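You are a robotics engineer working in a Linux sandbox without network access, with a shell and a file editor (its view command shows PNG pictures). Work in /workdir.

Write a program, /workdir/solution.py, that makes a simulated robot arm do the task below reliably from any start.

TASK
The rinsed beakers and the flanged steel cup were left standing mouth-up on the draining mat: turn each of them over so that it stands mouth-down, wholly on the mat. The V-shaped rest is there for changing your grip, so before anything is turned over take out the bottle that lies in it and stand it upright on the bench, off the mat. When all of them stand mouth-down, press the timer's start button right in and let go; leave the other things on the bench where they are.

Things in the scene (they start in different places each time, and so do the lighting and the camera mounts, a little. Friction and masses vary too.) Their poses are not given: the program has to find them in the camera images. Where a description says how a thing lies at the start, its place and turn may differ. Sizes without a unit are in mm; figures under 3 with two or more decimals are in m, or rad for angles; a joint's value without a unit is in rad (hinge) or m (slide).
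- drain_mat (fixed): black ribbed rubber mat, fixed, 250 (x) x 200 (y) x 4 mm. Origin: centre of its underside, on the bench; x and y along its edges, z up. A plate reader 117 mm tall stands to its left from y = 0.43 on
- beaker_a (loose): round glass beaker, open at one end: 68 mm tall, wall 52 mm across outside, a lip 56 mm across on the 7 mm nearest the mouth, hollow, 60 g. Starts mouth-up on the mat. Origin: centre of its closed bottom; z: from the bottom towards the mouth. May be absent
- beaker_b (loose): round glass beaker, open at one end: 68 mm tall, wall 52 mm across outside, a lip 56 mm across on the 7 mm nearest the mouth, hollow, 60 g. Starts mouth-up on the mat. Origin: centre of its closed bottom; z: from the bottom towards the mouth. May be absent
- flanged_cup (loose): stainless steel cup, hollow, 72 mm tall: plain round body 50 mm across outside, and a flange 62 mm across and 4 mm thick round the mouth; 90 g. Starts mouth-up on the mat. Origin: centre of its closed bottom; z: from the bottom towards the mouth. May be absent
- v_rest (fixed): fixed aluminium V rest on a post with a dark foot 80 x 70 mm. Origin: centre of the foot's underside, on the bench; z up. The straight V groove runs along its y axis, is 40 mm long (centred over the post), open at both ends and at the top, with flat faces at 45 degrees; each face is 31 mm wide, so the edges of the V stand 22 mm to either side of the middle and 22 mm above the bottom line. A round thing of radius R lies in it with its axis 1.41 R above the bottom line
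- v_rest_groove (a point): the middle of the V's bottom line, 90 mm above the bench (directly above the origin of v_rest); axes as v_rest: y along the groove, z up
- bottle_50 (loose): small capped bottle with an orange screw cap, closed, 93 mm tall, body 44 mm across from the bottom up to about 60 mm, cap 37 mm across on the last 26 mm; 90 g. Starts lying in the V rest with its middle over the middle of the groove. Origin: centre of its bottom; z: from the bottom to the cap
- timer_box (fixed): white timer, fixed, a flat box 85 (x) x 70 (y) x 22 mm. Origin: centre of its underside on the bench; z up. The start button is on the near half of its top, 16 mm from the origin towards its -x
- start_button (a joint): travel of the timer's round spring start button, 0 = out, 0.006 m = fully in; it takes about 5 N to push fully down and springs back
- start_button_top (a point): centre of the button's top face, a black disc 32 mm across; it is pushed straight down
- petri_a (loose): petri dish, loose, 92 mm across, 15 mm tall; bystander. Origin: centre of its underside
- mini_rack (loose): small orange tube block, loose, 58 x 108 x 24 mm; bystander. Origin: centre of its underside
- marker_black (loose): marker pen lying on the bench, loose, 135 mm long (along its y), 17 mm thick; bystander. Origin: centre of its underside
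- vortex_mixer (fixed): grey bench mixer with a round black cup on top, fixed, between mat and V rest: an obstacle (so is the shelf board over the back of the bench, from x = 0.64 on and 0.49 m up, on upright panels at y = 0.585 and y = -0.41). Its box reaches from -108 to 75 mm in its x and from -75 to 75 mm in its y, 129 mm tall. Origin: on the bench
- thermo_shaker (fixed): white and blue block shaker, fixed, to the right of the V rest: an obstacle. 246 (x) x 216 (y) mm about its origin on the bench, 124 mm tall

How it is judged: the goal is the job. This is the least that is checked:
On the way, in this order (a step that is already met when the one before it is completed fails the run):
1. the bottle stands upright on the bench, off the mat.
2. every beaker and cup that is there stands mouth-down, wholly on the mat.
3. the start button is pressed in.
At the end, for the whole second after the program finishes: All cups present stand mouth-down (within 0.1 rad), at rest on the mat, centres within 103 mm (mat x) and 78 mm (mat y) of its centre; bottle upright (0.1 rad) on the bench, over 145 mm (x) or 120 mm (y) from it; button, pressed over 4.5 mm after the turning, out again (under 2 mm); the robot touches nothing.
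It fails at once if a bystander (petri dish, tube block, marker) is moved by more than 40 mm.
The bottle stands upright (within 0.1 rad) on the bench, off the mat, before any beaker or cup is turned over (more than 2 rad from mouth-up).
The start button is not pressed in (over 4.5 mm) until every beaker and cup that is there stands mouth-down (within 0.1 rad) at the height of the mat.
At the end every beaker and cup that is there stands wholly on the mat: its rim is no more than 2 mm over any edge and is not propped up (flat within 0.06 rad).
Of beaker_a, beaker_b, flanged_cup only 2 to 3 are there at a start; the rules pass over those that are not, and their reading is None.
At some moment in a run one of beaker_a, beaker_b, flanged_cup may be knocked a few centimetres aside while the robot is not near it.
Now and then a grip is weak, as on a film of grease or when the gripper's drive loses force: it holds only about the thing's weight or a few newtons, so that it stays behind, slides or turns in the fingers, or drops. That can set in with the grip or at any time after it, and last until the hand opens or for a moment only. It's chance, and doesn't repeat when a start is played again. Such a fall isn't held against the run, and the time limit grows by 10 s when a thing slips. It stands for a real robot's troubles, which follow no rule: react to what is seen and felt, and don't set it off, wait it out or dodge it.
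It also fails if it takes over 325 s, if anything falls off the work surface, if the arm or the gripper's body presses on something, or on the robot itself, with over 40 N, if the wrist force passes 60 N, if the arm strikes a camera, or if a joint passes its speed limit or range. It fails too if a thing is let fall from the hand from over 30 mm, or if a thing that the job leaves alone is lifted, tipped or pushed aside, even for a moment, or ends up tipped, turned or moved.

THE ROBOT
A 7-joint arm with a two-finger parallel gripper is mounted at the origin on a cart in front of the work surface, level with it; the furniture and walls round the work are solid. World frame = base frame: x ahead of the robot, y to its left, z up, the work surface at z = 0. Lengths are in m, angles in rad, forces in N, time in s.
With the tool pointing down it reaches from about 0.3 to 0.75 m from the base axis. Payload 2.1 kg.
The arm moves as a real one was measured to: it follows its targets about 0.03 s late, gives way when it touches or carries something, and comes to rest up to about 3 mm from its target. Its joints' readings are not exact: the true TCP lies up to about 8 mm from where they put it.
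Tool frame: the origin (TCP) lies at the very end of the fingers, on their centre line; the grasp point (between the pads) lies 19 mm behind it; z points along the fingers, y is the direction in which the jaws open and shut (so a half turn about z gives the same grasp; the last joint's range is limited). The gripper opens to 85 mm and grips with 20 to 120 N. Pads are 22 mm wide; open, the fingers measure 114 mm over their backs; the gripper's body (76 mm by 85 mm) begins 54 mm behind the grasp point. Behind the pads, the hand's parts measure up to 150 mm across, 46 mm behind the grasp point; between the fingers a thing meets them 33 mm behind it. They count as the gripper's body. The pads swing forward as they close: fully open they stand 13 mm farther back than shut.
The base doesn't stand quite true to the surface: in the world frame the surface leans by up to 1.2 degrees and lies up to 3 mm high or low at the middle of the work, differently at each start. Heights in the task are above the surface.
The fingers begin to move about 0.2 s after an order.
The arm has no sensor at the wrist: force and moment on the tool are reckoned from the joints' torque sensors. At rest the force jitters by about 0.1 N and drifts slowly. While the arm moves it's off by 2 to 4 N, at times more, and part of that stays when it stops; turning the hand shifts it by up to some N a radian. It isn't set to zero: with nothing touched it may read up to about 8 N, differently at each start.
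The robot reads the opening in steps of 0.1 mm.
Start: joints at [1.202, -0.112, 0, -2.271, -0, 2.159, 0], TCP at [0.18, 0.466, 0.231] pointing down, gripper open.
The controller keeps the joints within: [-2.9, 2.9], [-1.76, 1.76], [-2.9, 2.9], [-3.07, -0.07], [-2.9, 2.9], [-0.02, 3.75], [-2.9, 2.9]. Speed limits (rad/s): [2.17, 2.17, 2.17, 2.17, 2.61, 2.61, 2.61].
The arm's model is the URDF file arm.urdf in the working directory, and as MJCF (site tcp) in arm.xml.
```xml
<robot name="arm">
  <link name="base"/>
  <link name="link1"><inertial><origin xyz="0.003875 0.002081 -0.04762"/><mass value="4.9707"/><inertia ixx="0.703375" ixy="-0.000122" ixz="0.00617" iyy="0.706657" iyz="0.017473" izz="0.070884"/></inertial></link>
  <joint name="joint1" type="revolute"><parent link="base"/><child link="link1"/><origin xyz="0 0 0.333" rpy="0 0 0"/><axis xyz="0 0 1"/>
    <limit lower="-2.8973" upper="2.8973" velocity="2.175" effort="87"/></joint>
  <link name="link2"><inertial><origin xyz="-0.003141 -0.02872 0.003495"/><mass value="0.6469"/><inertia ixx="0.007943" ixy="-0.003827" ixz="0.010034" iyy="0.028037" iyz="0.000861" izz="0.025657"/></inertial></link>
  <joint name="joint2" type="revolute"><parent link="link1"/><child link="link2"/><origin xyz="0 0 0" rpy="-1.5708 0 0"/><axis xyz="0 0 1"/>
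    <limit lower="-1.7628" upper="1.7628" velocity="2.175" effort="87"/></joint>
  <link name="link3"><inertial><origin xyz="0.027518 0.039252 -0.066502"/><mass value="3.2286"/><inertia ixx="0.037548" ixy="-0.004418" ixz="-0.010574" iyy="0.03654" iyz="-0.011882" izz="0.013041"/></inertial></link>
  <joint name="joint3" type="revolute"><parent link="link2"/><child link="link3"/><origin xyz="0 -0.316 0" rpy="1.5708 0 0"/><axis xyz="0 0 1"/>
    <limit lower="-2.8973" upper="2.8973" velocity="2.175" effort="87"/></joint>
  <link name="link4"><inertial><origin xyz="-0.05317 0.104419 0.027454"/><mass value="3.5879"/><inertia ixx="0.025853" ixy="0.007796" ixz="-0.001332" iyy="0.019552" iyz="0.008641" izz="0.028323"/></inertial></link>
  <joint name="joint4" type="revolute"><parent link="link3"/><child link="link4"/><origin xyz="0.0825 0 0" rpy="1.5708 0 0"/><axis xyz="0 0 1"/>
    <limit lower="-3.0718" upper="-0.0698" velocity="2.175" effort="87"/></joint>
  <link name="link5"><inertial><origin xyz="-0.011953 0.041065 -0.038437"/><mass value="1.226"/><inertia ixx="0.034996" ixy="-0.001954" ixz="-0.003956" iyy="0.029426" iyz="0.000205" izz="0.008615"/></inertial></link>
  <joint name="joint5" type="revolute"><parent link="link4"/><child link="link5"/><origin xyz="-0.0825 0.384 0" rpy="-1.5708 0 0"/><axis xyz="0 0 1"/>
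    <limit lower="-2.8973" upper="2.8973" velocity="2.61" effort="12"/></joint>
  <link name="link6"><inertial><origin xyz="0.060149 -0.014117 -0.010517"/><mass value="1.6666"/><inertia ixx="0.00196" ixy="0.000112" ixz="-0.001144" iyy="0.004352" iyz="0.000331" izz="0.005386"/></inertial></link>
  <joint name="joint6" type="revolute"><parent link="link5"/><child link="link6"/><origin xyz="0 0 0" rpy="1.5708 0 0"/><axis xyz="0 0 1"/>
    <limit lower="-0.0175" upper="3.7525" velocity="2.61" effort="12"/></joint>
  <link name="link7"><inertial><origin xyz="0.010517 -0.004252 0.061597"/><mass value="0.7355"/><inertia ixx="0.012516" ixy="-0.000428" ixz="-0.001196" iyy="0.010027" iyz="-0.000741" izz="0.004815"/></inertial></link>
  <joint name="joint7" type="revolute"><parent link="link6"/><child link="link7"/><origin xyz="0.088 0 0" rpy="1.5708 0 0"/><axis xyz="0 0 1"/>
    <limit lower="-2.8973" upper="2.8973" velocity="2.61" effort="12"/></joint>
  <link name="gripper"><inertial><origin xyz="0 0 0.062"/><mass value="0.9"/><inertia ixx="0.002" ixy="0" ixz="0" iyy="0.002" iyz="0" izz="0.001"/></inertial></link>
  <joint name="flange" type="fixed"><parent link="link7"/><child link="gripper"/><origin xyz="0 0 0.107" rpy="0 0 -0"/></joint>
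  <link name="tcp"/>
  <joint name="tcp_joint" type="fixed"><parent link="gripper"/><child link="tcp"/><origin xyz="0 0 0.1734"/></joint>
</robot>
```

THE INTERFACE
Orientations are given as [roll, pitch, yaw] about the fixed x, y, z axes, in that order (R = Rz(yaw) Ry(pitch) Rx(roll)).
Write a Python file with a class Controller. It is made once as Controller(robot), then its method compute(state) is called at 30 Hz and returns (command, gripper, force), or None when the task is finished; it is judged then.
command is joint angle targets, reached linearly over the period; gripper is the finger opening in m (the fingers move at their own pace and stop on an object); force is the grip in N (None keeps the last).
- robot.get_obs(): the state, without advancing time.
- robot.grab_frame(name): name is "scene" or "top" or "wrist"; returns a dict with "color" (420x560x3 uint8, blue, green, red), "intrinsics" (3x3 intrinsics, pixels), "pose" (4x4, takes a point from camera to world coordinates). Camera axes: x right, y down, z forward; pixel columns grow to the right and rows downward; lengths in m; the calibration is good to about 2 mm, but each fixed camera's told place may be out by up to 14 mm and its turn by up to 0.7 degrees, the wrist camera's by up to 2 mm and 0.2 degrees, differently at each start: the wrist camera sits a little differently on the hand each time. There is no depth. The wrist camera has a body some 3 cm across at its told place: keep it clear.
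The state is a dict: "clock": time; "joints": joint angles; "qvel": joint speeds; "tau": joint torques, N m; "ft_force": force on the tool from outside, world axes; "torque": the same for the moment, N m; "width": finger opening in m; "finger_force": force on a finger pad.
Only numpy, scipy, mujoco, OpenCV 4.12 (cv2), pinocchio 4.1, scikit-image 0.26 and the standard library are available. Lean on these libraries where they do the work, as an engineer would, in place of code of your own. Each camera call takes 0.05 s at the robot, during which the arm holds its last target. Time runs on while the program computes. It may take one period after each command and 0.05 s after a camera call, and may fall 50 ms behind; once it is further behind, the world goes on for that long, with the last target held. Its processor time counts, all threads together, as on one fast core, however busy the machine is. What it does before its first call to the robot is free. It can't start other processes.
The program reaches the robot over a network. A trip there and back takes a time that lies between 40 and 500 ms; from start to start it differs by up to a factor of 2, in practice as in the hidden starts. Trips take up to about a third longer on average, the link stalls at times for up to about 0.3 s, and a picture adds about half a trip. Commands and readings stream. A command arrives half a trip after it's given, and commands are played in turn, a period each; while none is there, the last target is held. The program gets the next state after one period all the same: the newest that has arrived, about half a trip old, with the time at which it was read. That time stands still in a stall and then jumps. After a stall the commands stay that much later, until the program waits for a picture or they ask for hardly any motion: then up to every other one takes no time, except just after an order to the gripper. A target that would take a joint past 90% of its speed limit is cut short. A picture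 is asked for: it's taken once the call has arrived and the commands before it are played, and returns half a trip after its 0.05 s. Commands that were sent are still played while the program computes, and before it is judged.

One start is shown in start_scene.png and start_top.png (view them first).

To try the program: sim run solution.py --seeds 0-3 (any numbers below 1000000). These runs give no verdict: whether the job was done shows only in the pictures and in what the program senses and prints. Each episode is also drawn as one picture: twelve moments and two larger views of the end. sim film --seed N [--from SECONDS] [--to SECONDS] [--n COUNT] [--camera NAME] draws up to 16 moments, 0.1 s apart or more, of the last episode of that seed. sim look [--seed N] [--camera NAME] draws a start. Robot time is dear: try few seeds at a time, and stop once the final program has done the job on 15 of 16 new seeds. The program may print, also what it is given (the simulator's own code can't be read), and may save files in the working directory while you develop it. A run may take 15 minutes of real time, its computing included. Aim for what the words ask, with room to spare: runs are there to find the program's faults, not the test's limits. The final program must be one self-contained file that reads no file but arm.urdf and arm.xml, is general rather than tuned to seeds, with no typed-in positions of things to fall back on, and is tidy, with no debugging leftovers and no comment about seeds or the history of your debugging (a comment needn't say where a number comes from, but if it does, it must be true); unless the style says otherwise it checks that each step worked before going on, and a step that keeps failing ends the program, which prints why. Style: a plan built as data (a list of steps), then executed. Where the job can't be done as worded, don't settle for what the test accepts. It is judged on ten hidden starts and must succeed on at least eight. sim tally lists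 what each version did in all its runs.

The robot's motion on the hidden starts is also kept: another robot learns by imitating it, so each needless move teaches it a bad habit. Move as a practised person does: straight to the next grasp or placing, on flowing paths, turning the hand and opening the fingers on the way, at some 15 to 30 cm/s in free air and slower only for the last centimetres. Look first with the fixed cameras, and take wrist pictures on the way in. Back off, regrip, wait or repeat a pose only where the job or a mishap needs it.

```bash
cd /workdir; ls -la; cat arm.xml; sim --help; nproc; python3 --version
```

View /workdir/start_scene.png

View /workdir/start_top.png

```text
total 588
drwxr-xr-x  3 agent agent   4096 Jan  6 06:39 .
drwxr-xr-x 23 root  root    4096 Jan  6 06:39 ..
-rw-r--r--  1 agent agent   3563 Jan  1  1970 arm.urdf
-rw-r--r--  1 agent agent   2533 Jan  1  1970 arm.xml
drwxr-xr-x  2 agent agent   4096 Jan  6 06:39 pics
-rw-r--r--  1 agent agent 312307 Jan  1  1970 start_scene.png
-rw-r--r--  1 agent agent 266136 Jan  1  1970 start_top.png
<mujoco model="arm">
  <compiler angle="radian" eulerseq="XYZ"/>
  <worldbody>
    <body name="link1" pos="0 0 0.333" euler="0 0 0">
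      <joint name="joint1" axis="0 0 1" range="-2.8973 2.8973" armature="0.123"/>
      <inertial pos="0.003875 0.002081 -0.04762" mass="4.9707" fullinertia="0.703375 0.706657 0.070884 -0.000122 0.00617 0.017473"/>
      <body name="link2" pos="0 0 0" euler="-1.5708 0 0">
        <joint name="joint2" axis="0 0 1" range="-1.7628 1.7628" armature="0.0255"/>
        <inertial pos="-0.003141 -0.02872 0.003495" mass="0.6469" fullinertia="0.007943 0.028037 0.025657 -0.003827 0.010034 0.000861"/>
        <body name="link3" pos="0 -0.316 0" euler="1.5708 0 0">
          <joint name="joint3" axis="0 0 1" range="-2.8973 2.8973" armature="0.111"/>
          <inertial pos="0.027518 0.039252 -0.066502" mass="3.2286" fullinertia="0.037548 0.03654 0.013041 -0.004418 -0.010574 -0.011882"/>
          <body name="link4" pos="0.0825 0 0" euler="1.5708 0 0">
            <joint name="joint4" axis="0 0 1" range="-3.0718 -0.0698" armature="0.152"/>
            <inertial pos="-0.05317 0.104419 0.027454" mass="3.5879" fullinertia="0.025853 0.019552 0.028323 0.007796 -0.001332 0.008641"/>
            <body name="link5" pos="-0.0825 0.384 0" euler="-1.5708 0 0">
              <joint name="joint5" axis="0 0 1" range="-2.8973 2.8973" armature="0.0913"/>
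              <inertial pos="-0.011953 0.041065 -0.038437" mass="1.226" fullinertia="0.034996 0.029426 0.008615 -0.001954 -0.003956 0.000205"/>
              <body name="link6" pos="0 0 0" euler="1.5708 0 0">
                <joint name="joint6" axis="0 0 1" range="-0.0175 3.7525" armature="0.111"/>
                <inertial pos="0.060149 -0.014117 -0.010517" mass="1.6666" fullinertia="0.00196 0.004352 0.005386 0.000112 -0.001144 0.000331"/>
                <body name="link7" pos="0.088 0 0" euler="1.5708 0 0">
                  <joint name="joint7" axis="0 0 1" range="-2.8973 2.8973" armature="0.0353"/>
                  <inertial pos="0.010517 -0.004252 0.061597" mass="0.7355" fullinertia="0.012516 0.010027 0.004815 -0.000428 -0.001196 -0.000741"/>
                  <body name="gripper" pos="0 0 0.107" euler="0 0 -0">
                    <inertial pos="0 0 0.062" mass="0.9" diaginertia="0.002 0.002 0.001"/>
                    <site name="tcp" pos="0 0 0.1734"/>
                  </body>
                </body>
              </body>
            </body>
          </body>
        </body>
      </body>
    </body>
  </worldbody>
</mujoco>usage: sim [-h] {run,look,film,tally} ...

positional arguments:
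  {run,look,film,tally}

options:
  -h, --help            show this help message and exit
4
Python 3.13.15
```

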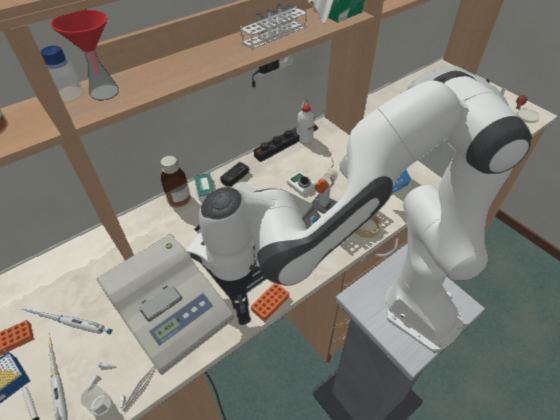

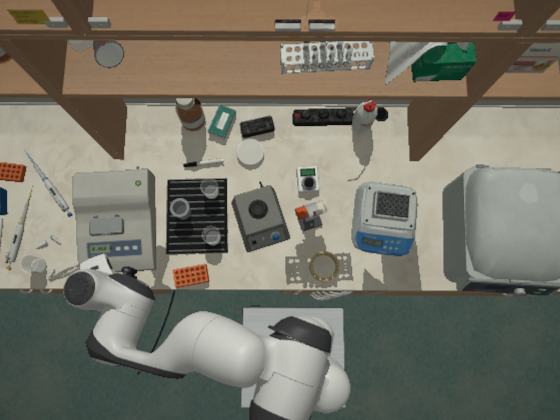

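```bash
cd /workdir; for c in run look film tally; do sim $c --help; done; ls pics; sim tally; python3 -c "import matplotlib; print(matplotlib.__version__)"; python3 -c "import mujoco; print(mujoco.__version__)"; pip list 2>/dev/null
```

```bash
cd /workdir; python3 -c "
import cv2
a=cv2.imread('start_top.png');print(a.shape)
cv2.imwrite('/tmp/a.png',cv2.resize(a[90:310,130:440],None,fx=4,fy=4,interpolation=cv2.INTER_CUBIC))"
```

View /tmp/a.png

```text
usage: sim run [-h] [--seeds SEEDS] [--film] program

positional arguments:
  program

options:
  -h, --help     show this help message and exit
  --seeds SEEDS
  --film
usage: sim look [-h] [--seed SEED] [--camera CAMERA]

options:
  -h, --help       show this help message and exit
  --seed SEED
  --camera CAMERA
usage: sim film [-h] [--seed SEED] [--from START] [--to STOP] [--n N]
                [--camera CAMERA]

options:
  -h, --help       show this help message and exit
  --seed SEED
  --from START
  --to STOP
  --n N
  --camera CAMERA
usage: sim tally [-h] [program]

positional arguments:
  program

options:
  -h, --help  show this help message and exit
no runs yet
3.10.0
Traceback (most recent call last):
  File "<string>", line 1, in <module>
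    import matplotlib; print(matplotlib.__version__)
    ^^^^^^^^^^^^^^^^^
ModuleNotFoundError: No module named 'matplotlib'
```

```text
(420, 560, 3)
```

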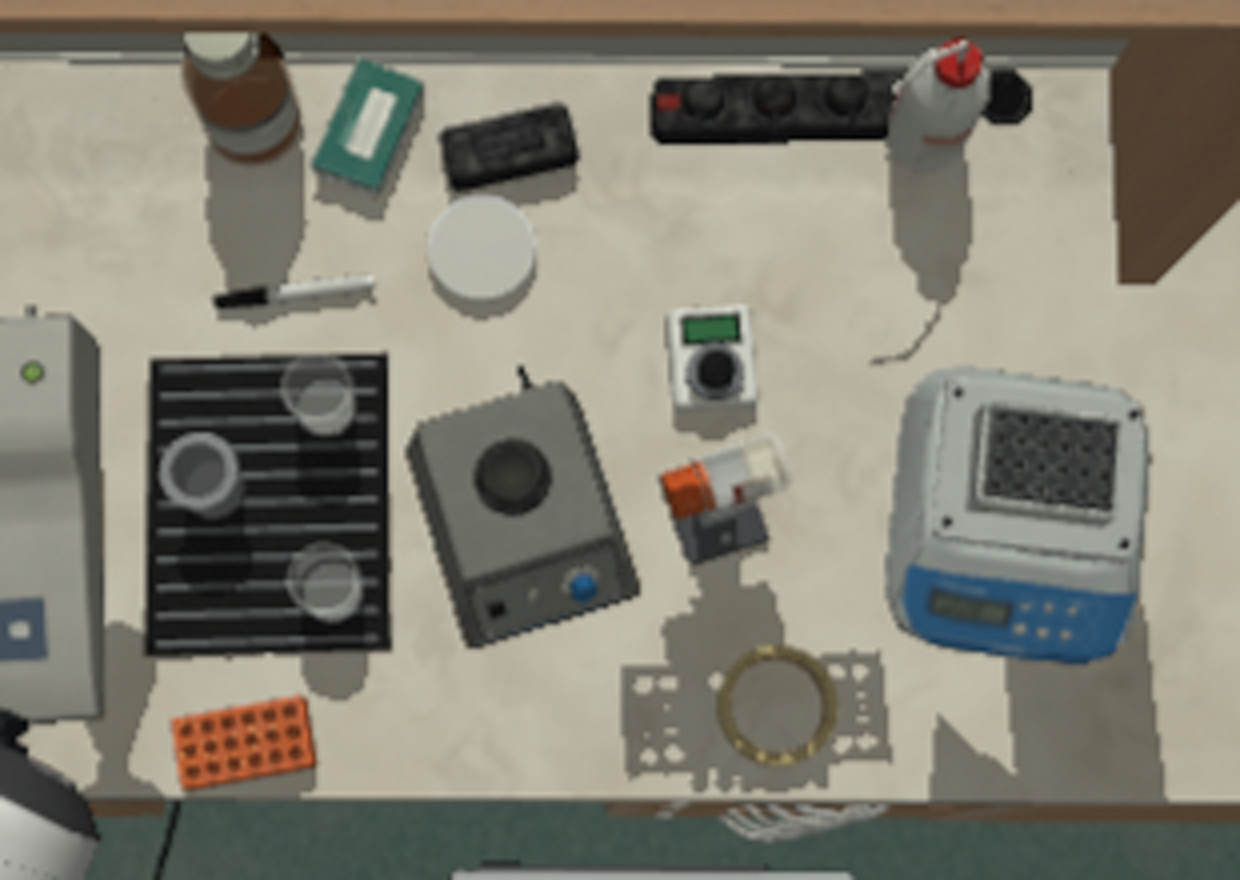

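```bash
cd /workdir; for s in 0 1 2 3 4 5 6 7; do sim look --seed $s --camera top; done; sim look --seed 0 --camera wrist; sim look --seed 0; ls pics
```

```text
picture: /workdir/pics/look_1.png
picture: /workdir/pics/look_2.png
picture: /workdir/pics/look_3.png
picture: /workdir/pics/look_4.png
picture: /workdir/pics/look_5.png
picture: /workdir/pics/look_6.png
picture: /workdir/pics/look_7.png
picture: /workdir/pics/look_8.png
picture: /workdir/pics/look_9.png
picture: /workdir/pics/look_10.png
look_1.png
look_10.png
look_2.png
look_3.png
look_4.png
look_5.png
look_6.png
look_7.png
look_8.png
look_9.png
```

```bash
cd /workdir; python3 -c "
import cv2,numpy as np
ims=[cv2.imread(f'pics/look_{i}.png') for i in range(1,11)]
print([i.shape for i in ims])
c=[cv2.resize(a[90:320,120:450],None,fx=2.4,fy=2.4,interpolation=cv2.INTER_CUBIC) for a in ims[:8]]
cv2.imwrite('/tmp/a.png',np.vstack([np.hstack(c[0:2]),np.hstack(c[2:4])]))
cv2.imwrite('/tmp/b.png',np.vstack([np.hstack(c[4:6]),np.hstack(c[6:8])]))
"
```

View /tmp/a.png

View /tmp/b.png

View /workdir/pics/look_9.png

View /workdir/pics/look_10.png

```text
[(420, 560, 3), (420, 560, 3), (420, 560, 3), (420, 560, 3), (420, 560, 3), (420, 560, 3), (420, 560, 3), (420, 560, 3), (420, 560, 3), (420, 560, 3)]
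```

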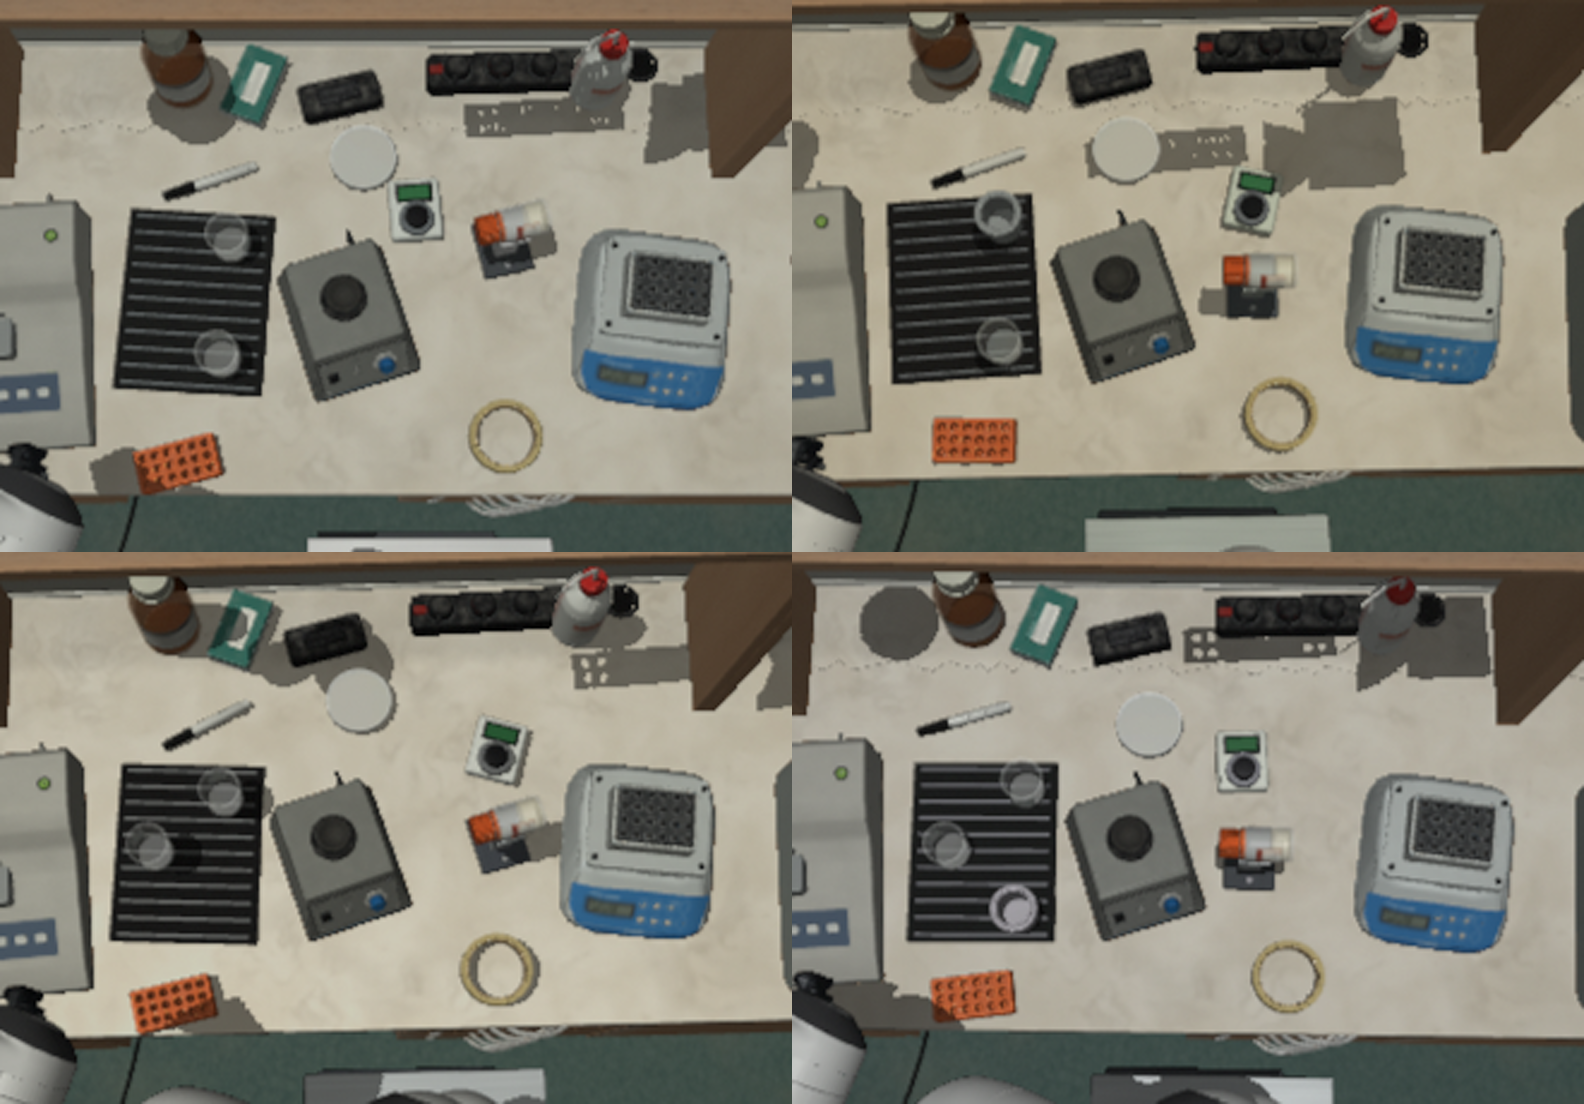

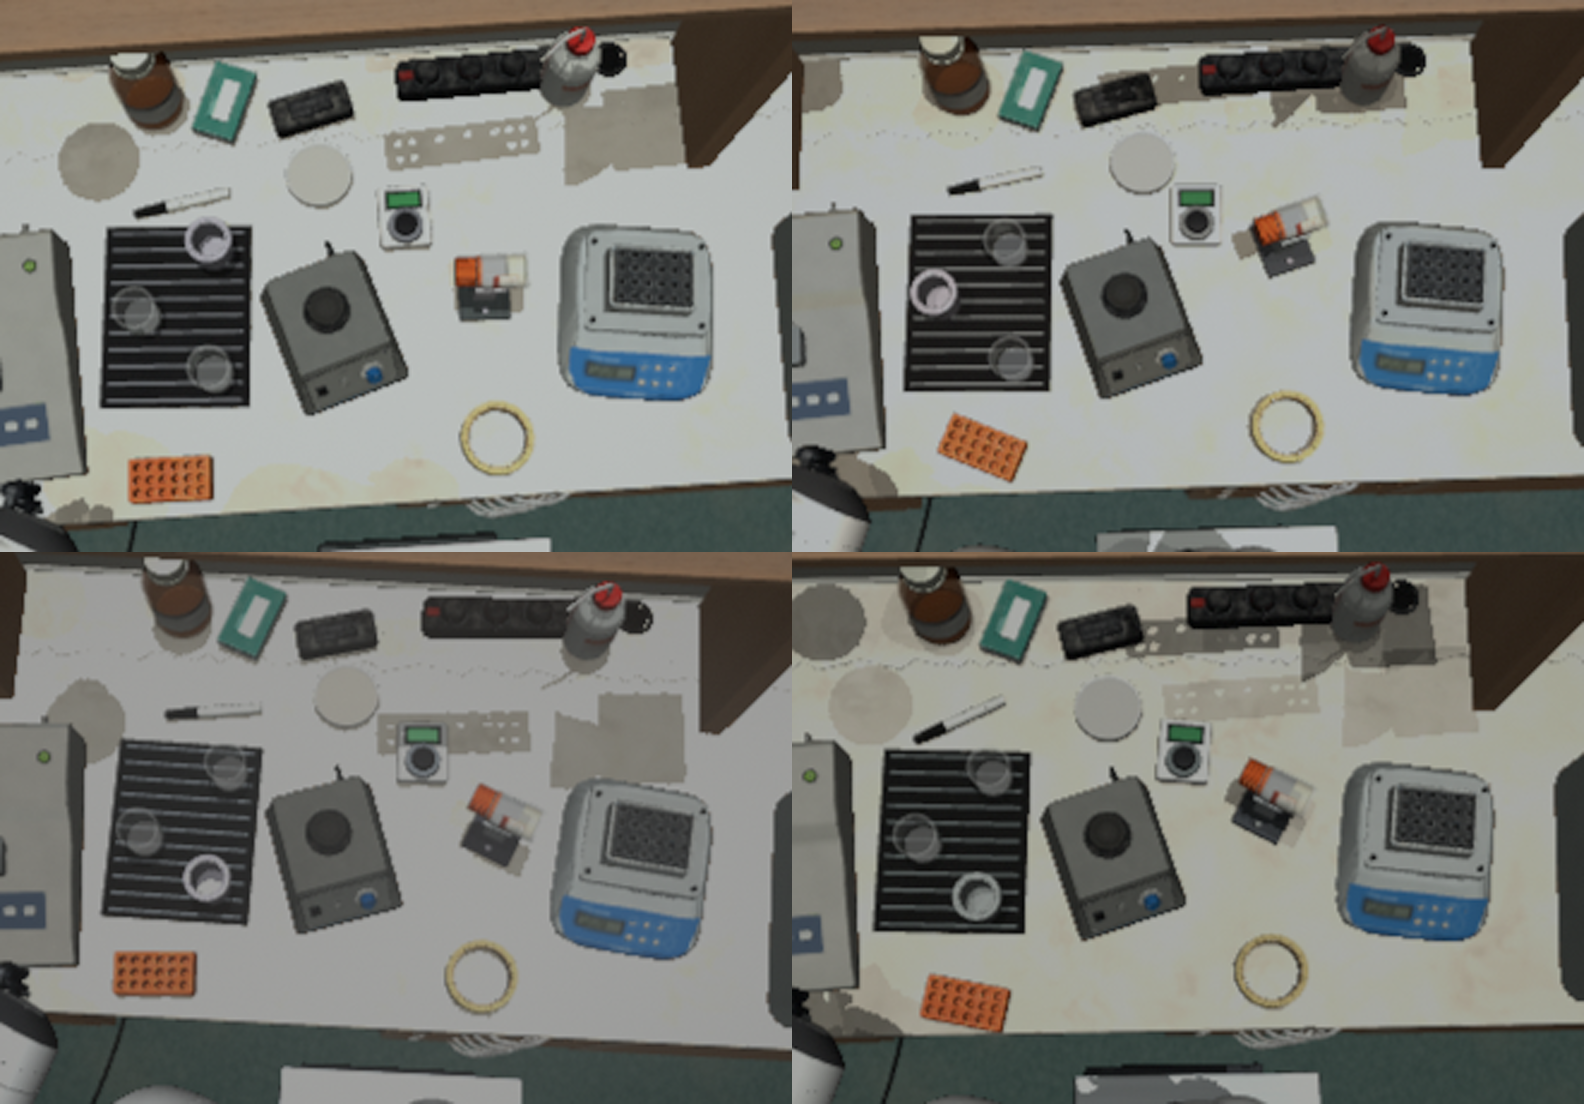

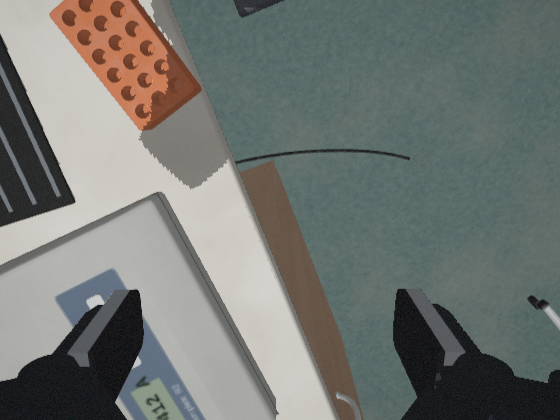

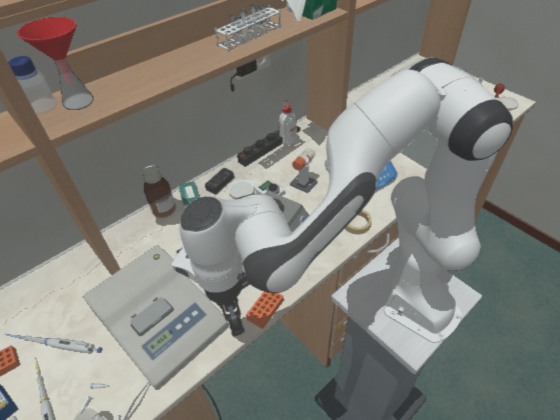

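```bash
mkdir -p /workdir/dev/data; cd /workdir; cat > dev/probe0.py <<'E'
import numpy as np, pickle, time, os
class Controller:
    def __init__(s, robot):
        s.r=robot; s.n=0
    def compute(s, st):
        s.n+=1
        if s.n==1:
            print(st, os.getcwd(), os.listdir('.'))
            out={}
            for c in ('top','scene','wrist'):
                f=s.r.grab_frame(c); out[c]=f
                print(c,f.keys(),np.round(f['intrinsics'],2),np.round(f['pose'],4), s.r.get_obs()['clock'],sep='\n')
            out['st']=st
            pickle.dump(out,open('dev/data/p0.pkl','wb'))
        if s.n<12:
            print(st['clock'], st['ft_force'], st['width'])
            return st['joints'],0.085,None
        return None
E
sim run dev/probe0.py --seeds 0; ls dev/data pics
```

```text
seed 0: ran (2.13 s)
  peaks (forces smoothed over 0.04 s; joint_speed as a share of its limit): {'wrist_N': 0.1, 'joint_speed': 0.0}
  printed:
    {'clock': 0.0, 'joints': array([ 1.20199859e+00, -1.12588133e-01,  2.50857903e-06, -2.27307064e+00,
           -4.61798258e-05,  2.15867023e+00,  2.68596049e-06]), 'qvel': array([-6.40301282e-04,  8.08510714e-05, -4.16767791e-04, -1.50132851e-04,
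            1.54422914e-04,  1.05281392e-03,  2.41367307e-04]), 'tau': array([  0.62113323, -28.00715239,   0.47427925,  23.57434516,
             0.85085454,   2.3013613 ,  -0.19148143]), 'ft_force': array([ 2.11368758,  2.03520929, -3.27965254]), 'torque': array([ 0.26294439, -0.49048428, -0.13558689]), 'finger_force': 0.0, 'width': 0.08544500000000001} /workdir ['start_scene.png', 'dev', 'arm.xml', 'pics', 'arm.urdf', 'start_top.png']
    top
    dict_keys(['color', 'intrinsics', 'pose'])
    [[496.88   0.   271.8 ]
     [  0.   496.88 208.87]
     [  0.     0.     1.  ]]
    [[-0.009  -0.9778  0.2092  0.1516]
     [-0.9999  0.011   0.0085  0.0686]
     [-0.0106 -0.2091 -0.9778  1.5939]
     [ 0.      0.      0.      1.    ]]
    0.1083
    scene
    dict_keys(['color', 'intrinsics', 'pose'])
    [[415.79   0.   289.19]
     [  0.   415.79 201.43]
     [  0.     0.     1.  ]]
    [[-0.6788 -0.5292  0.509  -0.2532]
     [-0.7338  0.5155 -0.4426  0.6429]
     [-0.0282 -0.674  -0.7382  1.0822]
     [ 0.      0.      0.      1.    ]]
    0.2333
    wrist
    dict_keys(['color', 'intrinsics', 'pose'])
    [[428.64   0.   273.56]
     [  0.   428.64 210.13]
     [  0.     0.     1.  ]]
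    [[-9.330e-01  3.444e-01  1.046e-01  1.499e-01]
     [ 3.599e-01  8.931e-01  2.699e-01  3.971e-01]
     [-5.000e-04  2.894e-01 -9.572e-01  3.733e-01]
     [ 0.000e+00  0.000e+00  0.000e+00  1.000e+00]]
    0.3833
    0.0 [ 2.11368758  2.03520929 -3.27965254] 0.08544500000000001
    0.4167 [ 2.00384825  1.94480461 -3.31811316] 0.08544500000000001
    0.4417 [ 1.92612654  1.92394576 -3.21904136] 0.08544500000000001
    0.4833 [ 2.24021991  1.79764698 -3.42269038] 0.08544500000000001
    0.5167 [ 2.30077382  1.83710874 -3.32464267] 0.08544500000000001
    0.55 [ 2.13342011  1.74613331 -3.4068554 ] 0.08544500000000001
    0.5833 [ 2.10486232  2.04927466 -3.63054665] 0.08544500000000001
    0.6167 [ 2.34031988  1.78131277 -3.35067007] 0.08544500000000001
    0.6417 [ 2.27261838  1.91808372 -3.25654288] 0.085215
    0.675 [ 2.2815666   1.97171359 -3.30118567] 0.084985
    0.7167 [ 2.30242802  2.0842662  -3.49597932] 0.084985
seed 0 drawn, picture: /workdir/pics/film_1_0.png
1 run
dev/data:
p0.pkl

pics:
film_1_0.png
look_1.png
look_10.png
look_2.png
look_3.png
look_4.png
look_5.png
look_6.png
look_7.png
look_8.png
look_9.png
```

```bash
cd /workdir; cat > dev/a.py <<'E'
import pickle,numpy as np,mujoco
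np.set_printoptions(precision=4,suppress=True)
o=pickle.load(open('dev/data/p0.pkl','rb'))
m=mujoco.MjModel.from_xml_path('arm.xml');d=mujoco.MjData(m)
d.qpos[:]=o['st']['joints'];mujoco.mj_kinematics(m,d)
T=np.eye(4);T[:3,:3]=d.site_xmat[0].reshape(3,3);T[:3,3]=d.site_xpos[0]
print(T);print(np.linalg.inv(T)@o['wrist']['pose'])
f=o['top']
def bp(u,v,z):
    r=f['pose'][:3,:3]@np.linalg.solve(f['intrinsics'],[u,v,1]);c=f['pose'][:3,3]
    return c+r*(z-c[2])/r[2]
for n,(u,v,z) in dict(matFL=(132,210,0),matFR=(275,217,0),matNR=(261,395,0),matNL=(114,387,0),foot=(505,255,0),cap=(490,229,.12),btn=(416,217,.028),vort=(343,297,.129),ring=(505,436,0),edge=(400,494,0),back=(400,40,0),shL=(590,240,.1),shN=(585,390,.05),rack=(180,463,.024),petri=(363,157,.015),marker=(210,180,.01),brown=(178,85,0),strip=(500,90,0),wash=(605,85,0),readerR=(80,205,.1),readerN=(95,440,.05)).items():
    print(n,bp(120+u/2.4,90+v/2.4,z))
E
python3 dev/a.py; MUJOCO_GL=osmesa python3 -c "
import mujoco
m=mujoco.MjModel.from_xml_path('arm.xml');r=mujoco.Renderer(m);print('ok')" 2>&1 | tail -1;  MUJOCO_GL=egl python3 -c "
import mujoco
m=mujoco.MjModel.from_xml_path('arm.xml');r=mujoco.Renderer(m);print('ok')" 2>&1 | tail -1
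```

View /workdir/pics/film_1_0.png

```text
[[ 0.3605  0.9328 -0.0006  0.1799]
 [ 0.9328 -0.3605 -0.0017  0.4654]
 [-0.0018  0.     -1.      0.2307]
 [ 0.      0.      0.      1.    ]]
[[-0.0006  0.9567  0.2912 -0.0748]
 [-1.     -0.0007  0.0003 -0.0033]
 [ 0.0004 -0.2912  0.9567 -0.1425]
 [ 0.      0.      0.      1.    ]]
matFL [0.6031 0.4042 0.    ]
matFR [0.5906 0.2054 0.    ]
matNR [0.3436 0.2225 0.    ]
matNL [0.3564 0.4206 0.    ]
foot [ 0.5328 -0.1109  0.    ]
cap [ 0.5384 -0.0795  0.12  ]
btn [0.5806 0.0112 0.028 ]
vort [0.4502 0.1083 0.129 ]
ring [ 0.2856 -0.1026  0.    ]
edge [0.2109 0.0381 0.    ]
back [0.8504 0.0283 0.    ]
shL [ 0.5275 -0.2098  0.1   ]
shN [ 0.3397 -0.2029  0.05  ]
rack [0.2526 0.3253 0.024 ]
petri [0.6711 0.0826 0.015 ]
marker [0.6421 0.2951 0.01  ]
brown [0.7864 0.3445 0.    ]
strip [ 0.7729 -0.112   0.    ]
wash [ 0.7784 -0.2605  0.    ]
readerR [0.5823 0.4512 0.1   ]
readerN [0.2815 0.4317 0.05  ]
AttributeError: 'NoneType' object has no attribute 'glGetError'
AttributeError: 'NoneType' object has no attribute 'eglQueryString'
```

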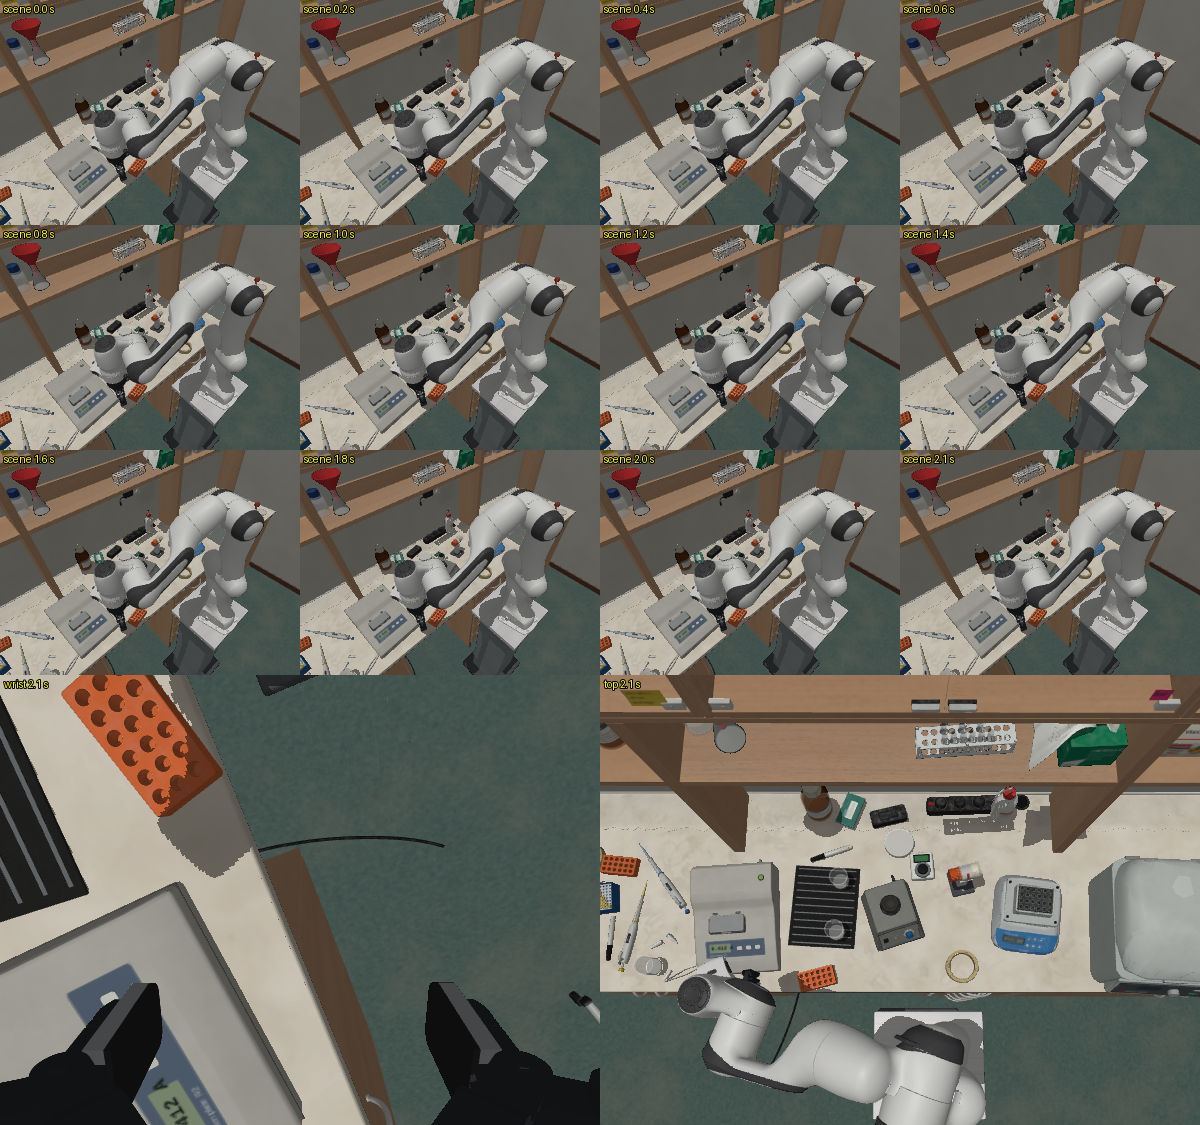

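```bash
cd /workdir; cat > dev/probe1.py <<'E'
import numpy as np, pickle, mujoco
from scipy.spatial.transform import Rotation as Rot
m=mujoco.MjModel.from_xml_path('arm.xml');d=mujoco.MjData(m)
def fk(q):
    d.qpos[:]=q;mujoco.mj_kinematics(m,d);return d.site_xpos[0].copy(),d.site_xmat[0].reshape(3,3).copy()
def ik(p,R,q):
    q=np.array(q,float);J=np.zeros((6,7))
    for i in range(200):
        pp,RR=fk(q);mujoco.mj_comPos(m,d);mujoco.mj_jacSite(m,d,J[:3],J[3:],0)
        e=np.r_[p-pp,Rot.from_matrix(R@RR.T).as_rotvec()]
        dq=J.T@np.linalg.solve(J@J.T+1e-4*np.eye(6),e)
        q+=dq*min(1,.2/np.abs(dq).max());q=np.clip(q,m.jnt_range[:,0]+.05,m.jnt_range[:,1]-.05)
        if np.abs(e).max()<1e-5:break
    return q
def ori(az,tilt):
    # camera on side az when vertical; tilt>0 camera up
    c=np.array([np.cos(az),np.sin(az),0]);x=-c;z=np.array([0,0,-1.]);y=np.cross(z,x)
    return Rot.from_rotvec(y*tilt).as_matrix()@np.c_[x,y,z]
class Controller:
    def __init__(s, robot):
        s.r=robot; s.g=s.run(); s.log=[]
    def compute(s, st):
        s.st=st
        o=next(s.g,None)
        if o is not None: s.log.append((st,o[0]))
        return o
    def run(s):
        out=[];q=s.st['joints'].copy()
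        out.append(('top',s.r.grab_frame('top'),s.st))
        D=np.radians
        for p,az,t in [((.42,.31,.25),D(90),0),((.46,.29,.2),D(90),D(-40)),((.46,.29,.2),D(90),D(30)),((.5,.05,.25),D(90),0),((.49,-.05,.2),D(90),D(-40)),((.49,-.09,.19),D(90),0),((.49,-.14,.19),D(90),D(45)),((.58,0,.15),D(120),0),((.35,-.2,.3),D(120),0)]:
            R=ori(az,t);q1=ik(np.array(p),R,q);print(np.round(q1,2),np.round(R[:,2],2))
            n=int(30*max(1.2,np.abs(q1-q).max()*1.5))
            for i in range(1,n+1):
                u=i/n;yield q+(q1-q)*(10*u**3-15*u**4+6*u**5),.085,None
            q=q1
            for i in range(15): yield q,.085,None
            print('err',np.round(1e3*(fk(s.st['joints'])[0]-p),1),np.round(s.st['ft_force'],1))
            out.append(('wrist',s.r.grab_frame('wrist'),s.r.get_obs()))
        out.append(('top',s.r.grab_frame('top'),s.st))
        out.append(('scene',s.r.grab_frame('scene'),s.st))
        import time
        pickle.dump((out,s.log),open('dev/data/p1_%d.pkl'%(time.time()%100000),'wb'))
E
sim run dev/probe1.py --seeds 3; ls dev/data
```

```text
seed 3: ran (23.33 s)
  peaks (forces smoothed over 0.04 s; joint_speed as a share of its limit): {'wrist_N': 3.24, 'joint_speed': 0.6}
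  printed:
    [ 0.79 -0.07 -0.15 -2.17 -0.01  2.1   2.22] [ 0.  0. -1.]
    err [-0.7  0.5 -0.4] [-0.6 -3.6 -0.3]
    [ 0.78 -0.03 -0.43 -2.39  0.99  2.35  1.18] [ 0.    0.64 -0.77]
    err [-0.7 -0.7  0.4] [ 1.2 -1.7 -1.1]
    [ 0.94  0.33 -0.22 -1.8  -0.32  1.75  2.41] [-0.   -0.5  -0.87]
    err [ 0.1 -0.1 -0.7] [-0.6 -3.   0.1]
    [ 0.64 -0.14 -0.52 -2.23 -0.08  2.11  1.73] [ 0.  0. -1.]
    err [-0.7 -0.7  0. ] [-0.7 -2.6 -0. ]
    [ 0.52  0.19 -0.96 -2.15  0.79  1.78  0.74] [ 0.    0.64 -0.77]
    err [-0.8 -0.1 -0.4] [-0.6 -2.5 -1.1]
    [ 0.7  -0.1  -0.87 -2.33 -0.1   2.26  1.46] [ 0.  0. -1.]
    err [-0.   0.2 -0.1] [-1.1 -1.9 -0.6]
    [ 0.7   0.05 -0.66 -2.34 -0.92  2.1   2.21] [-0.   -0.71 -0.71]
    err [ 0.2  0.7 -0.7] [-1.5 -2.6  1.7]
    [ 0.52  0.26 -0.53 -2.07  0.17  2.29  0.93] [ 0.  0. -1.]
    err [-1.5 -0.1  0.2] [ 0.6 -1.9 -0.2]
    [ 0.27 -0.62 -0.67 -2.42 -0.39  1.89  0.87] [ 0.  0. -1.]
    err [-0.7  0.6 -0.7] [ 1.  -2.5  0.1]
seed 3 drawn, picture: /workdir/pics/film_2_3.png
1 run
p0.pkl
p1_17921.pkl
```

```bash
cd /workdir; python3 -c "
import pickle,cv2,numpy as np
o,l=pickle.load(open('dev/data/p1_17921.pkl','rb'))
c=[cv2.resize(f['color'],None,fx=1.5,fy=1.5,interpolation=cv2.INTER_CUBIC) for n,f,s in o]
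cv2.imwrite('/tmp/a.png',np.vstack([np.hstack(c[1:3]),np.hstack(c[3:5])]))
cv2.imwrite('/tmp/b.png',np.vstack([np.hstack(c[5:7]),np.hstack(c[7:9])]))
"
```

View /tmp/a.png

View /tmp/b.png

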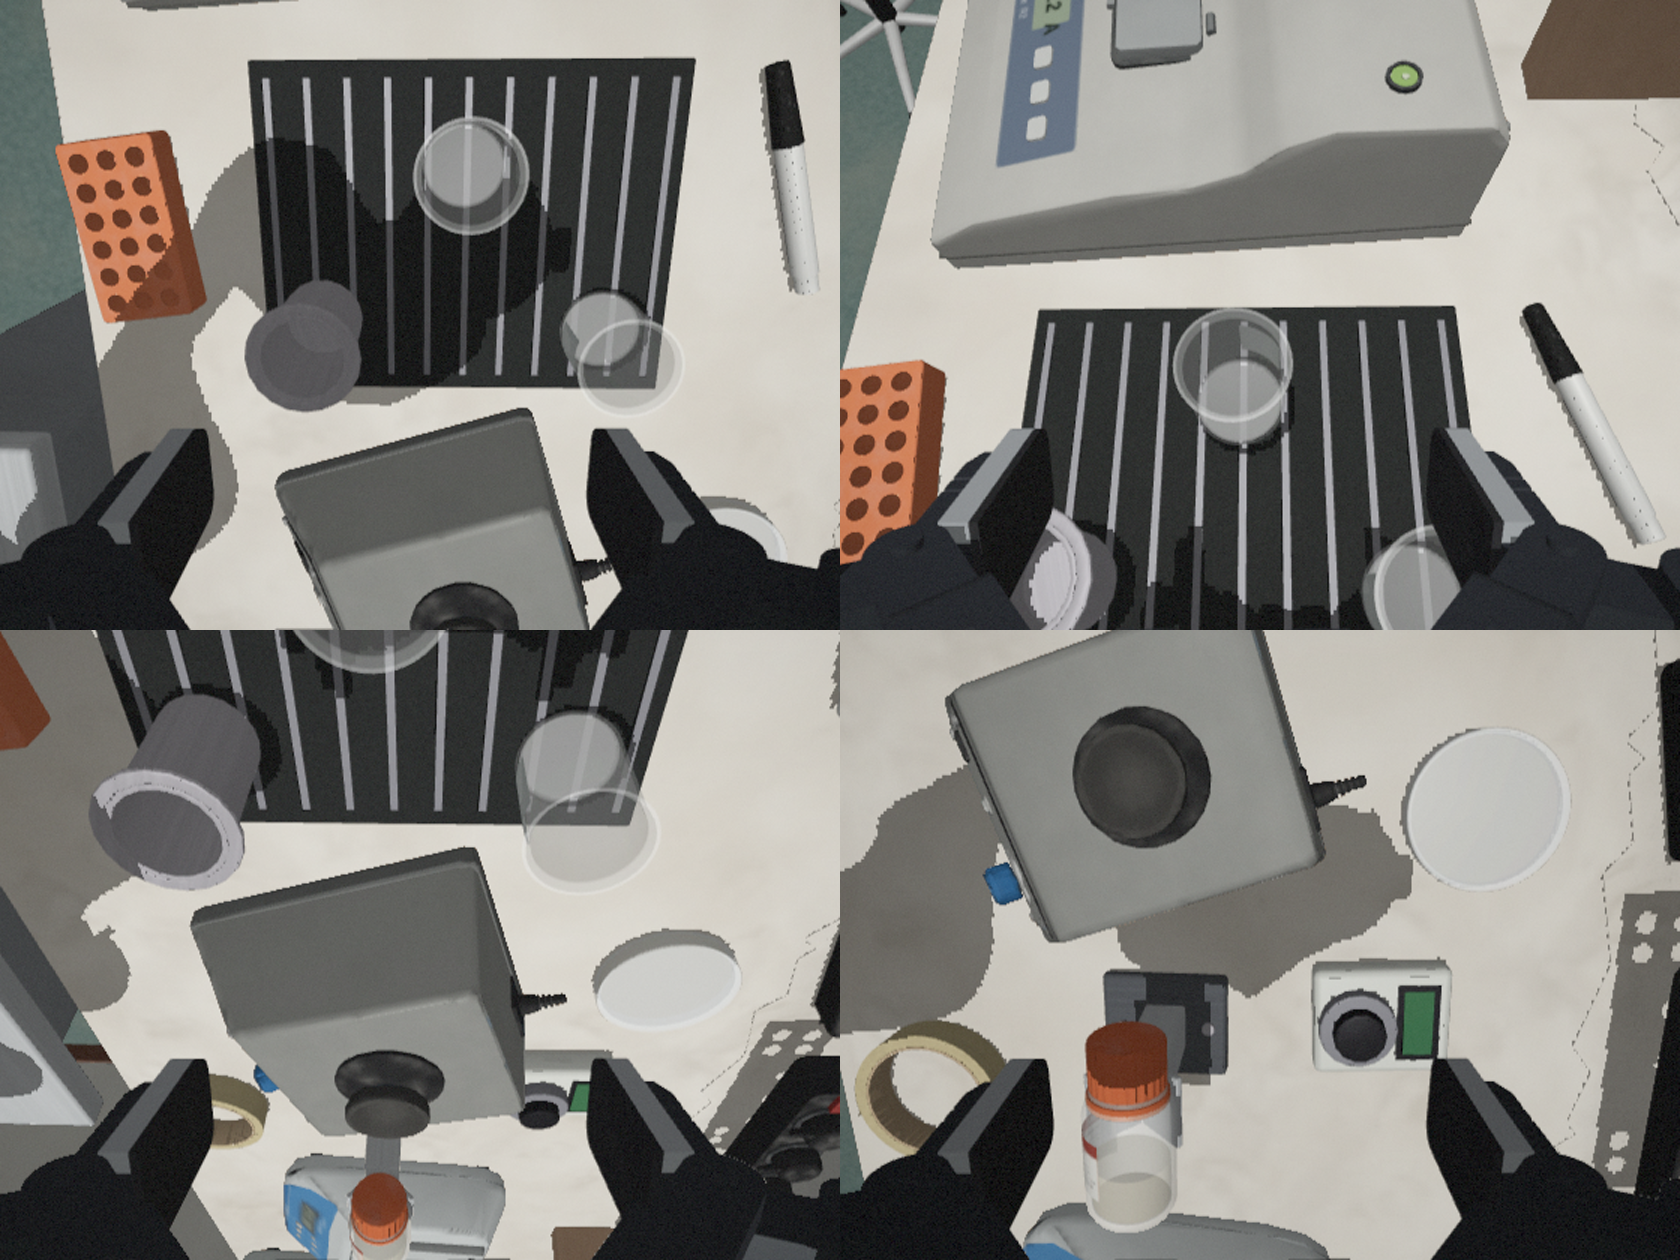

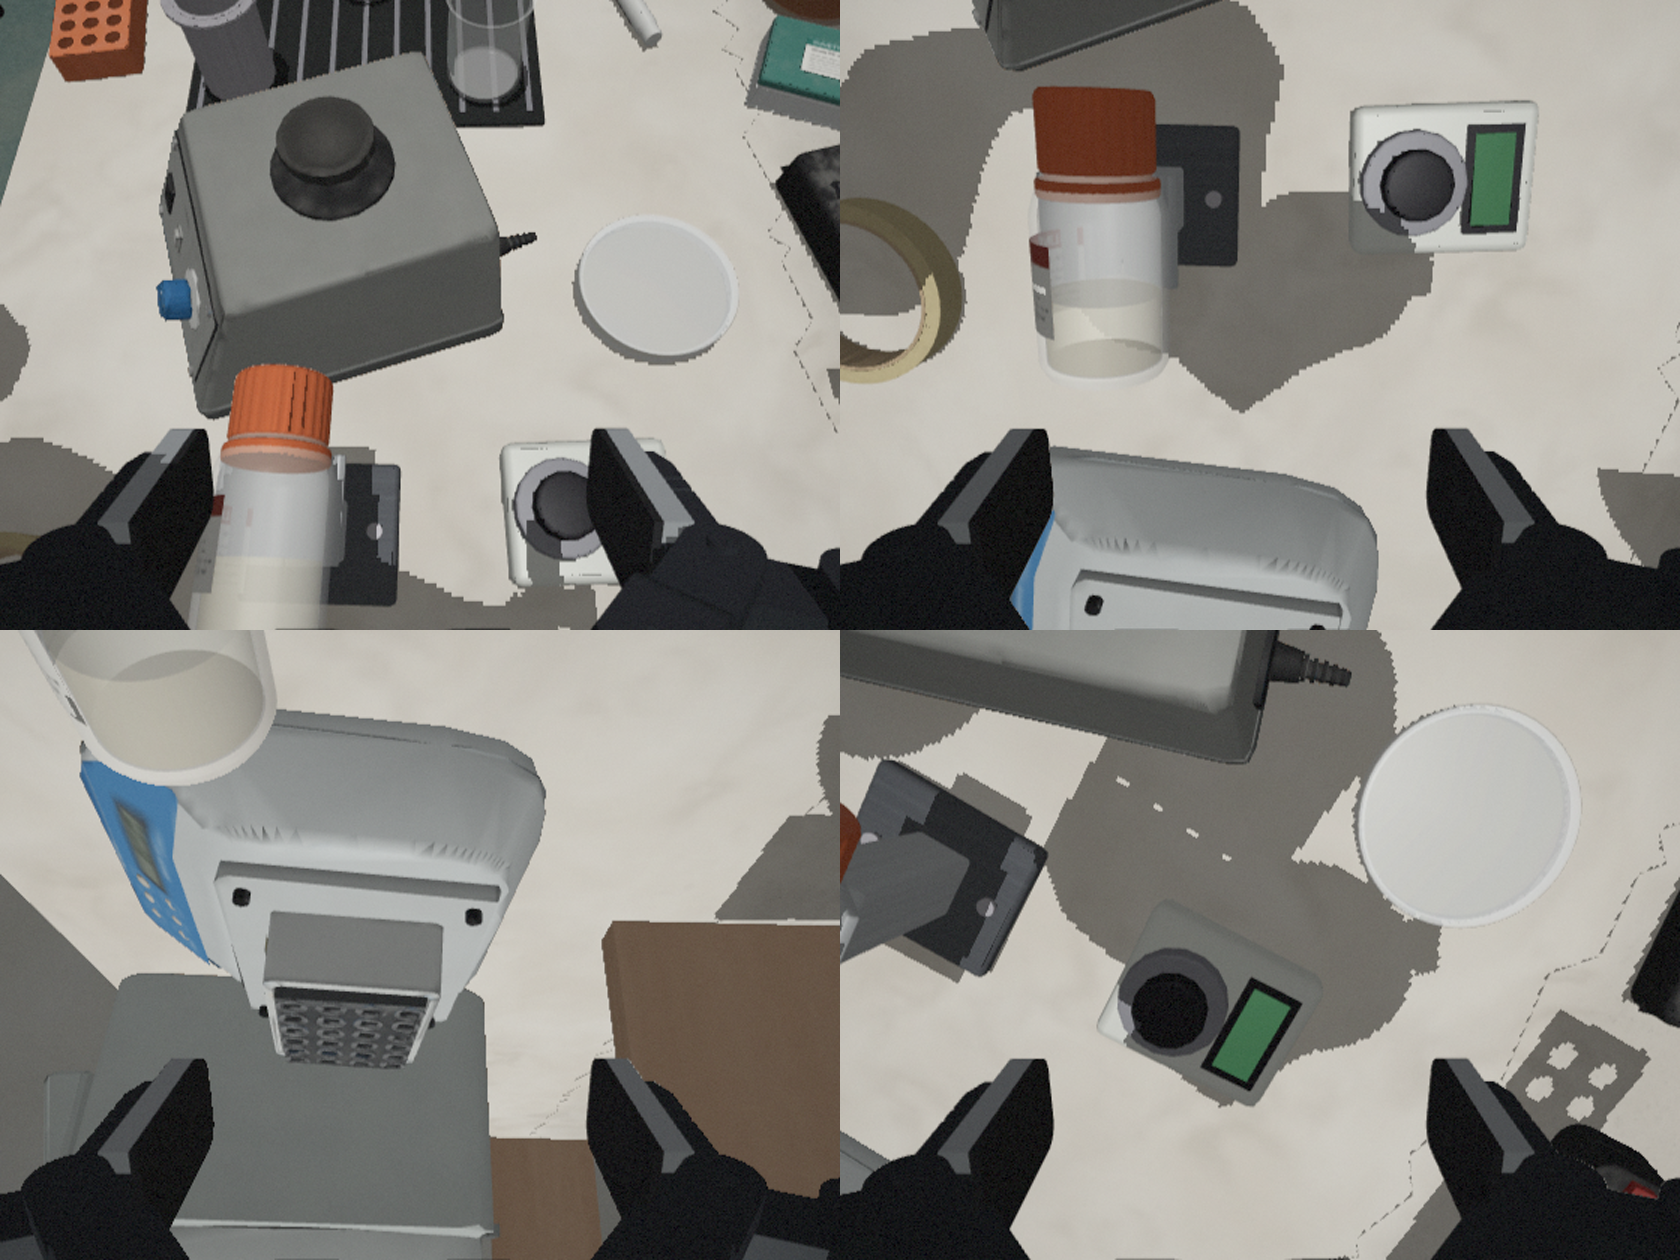

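```bash
cd /workdir; cat > dev/probe2.py <<'E'
import pickle, glob
class Controller:
    def __init__(s, robot): s.r=robot
    def compute(s, st):
        out={c:s.r.grab_frame(c) for c in ('top','scene','wrist')}; out['st']=st
        key=abs(hash(tuple(out['top']['pose'].ravel().round(4))))%100000
        print(key, s.r.get_obs()['clock'])
        pickle.dump(out,open('dev/data/first_%d.pkl'%key,'wb'))
E
sim run dev/probe2.py --seeds 0-15 | grep -v -e peaks -e drawn -e printed | paste - -
```

```text
seed 0: ran (1.71 s)	    23025 0.3833
seed 1: ran (1.85 s)	    25054 0.5167
seed 2: ran (1.91 s)	    38805 0.5667
seed 3: ran (1.82 s)	    95691 0.4833
seed 4: ran (1.81 s)	    22739 0.4667
seed 5: ran (1.82 s)	    48375 0.5
seed 6: ran (1.72 s)	    16211 0.3917
seed 7: ran (1.86 s)	    62011 0.5
seed 8: ran (1.72 s)	    49141 0.3917
seed 9: ran (1.67 s)	    94460 0.3333
seed 10: ran (1.74 s)	    14207 0.4167
seed 11: ran (1.76 s)	    54618 0.4167
seed 12: ran (1.81 s)	    89556 0.475
seed 13: ran (1.77 s)	    7489 0.4333
seed 14: ran (1.7 s)	    78571 0.3667
seed 15: ran (1.77 s)	    7991 0.4333
16 run
```

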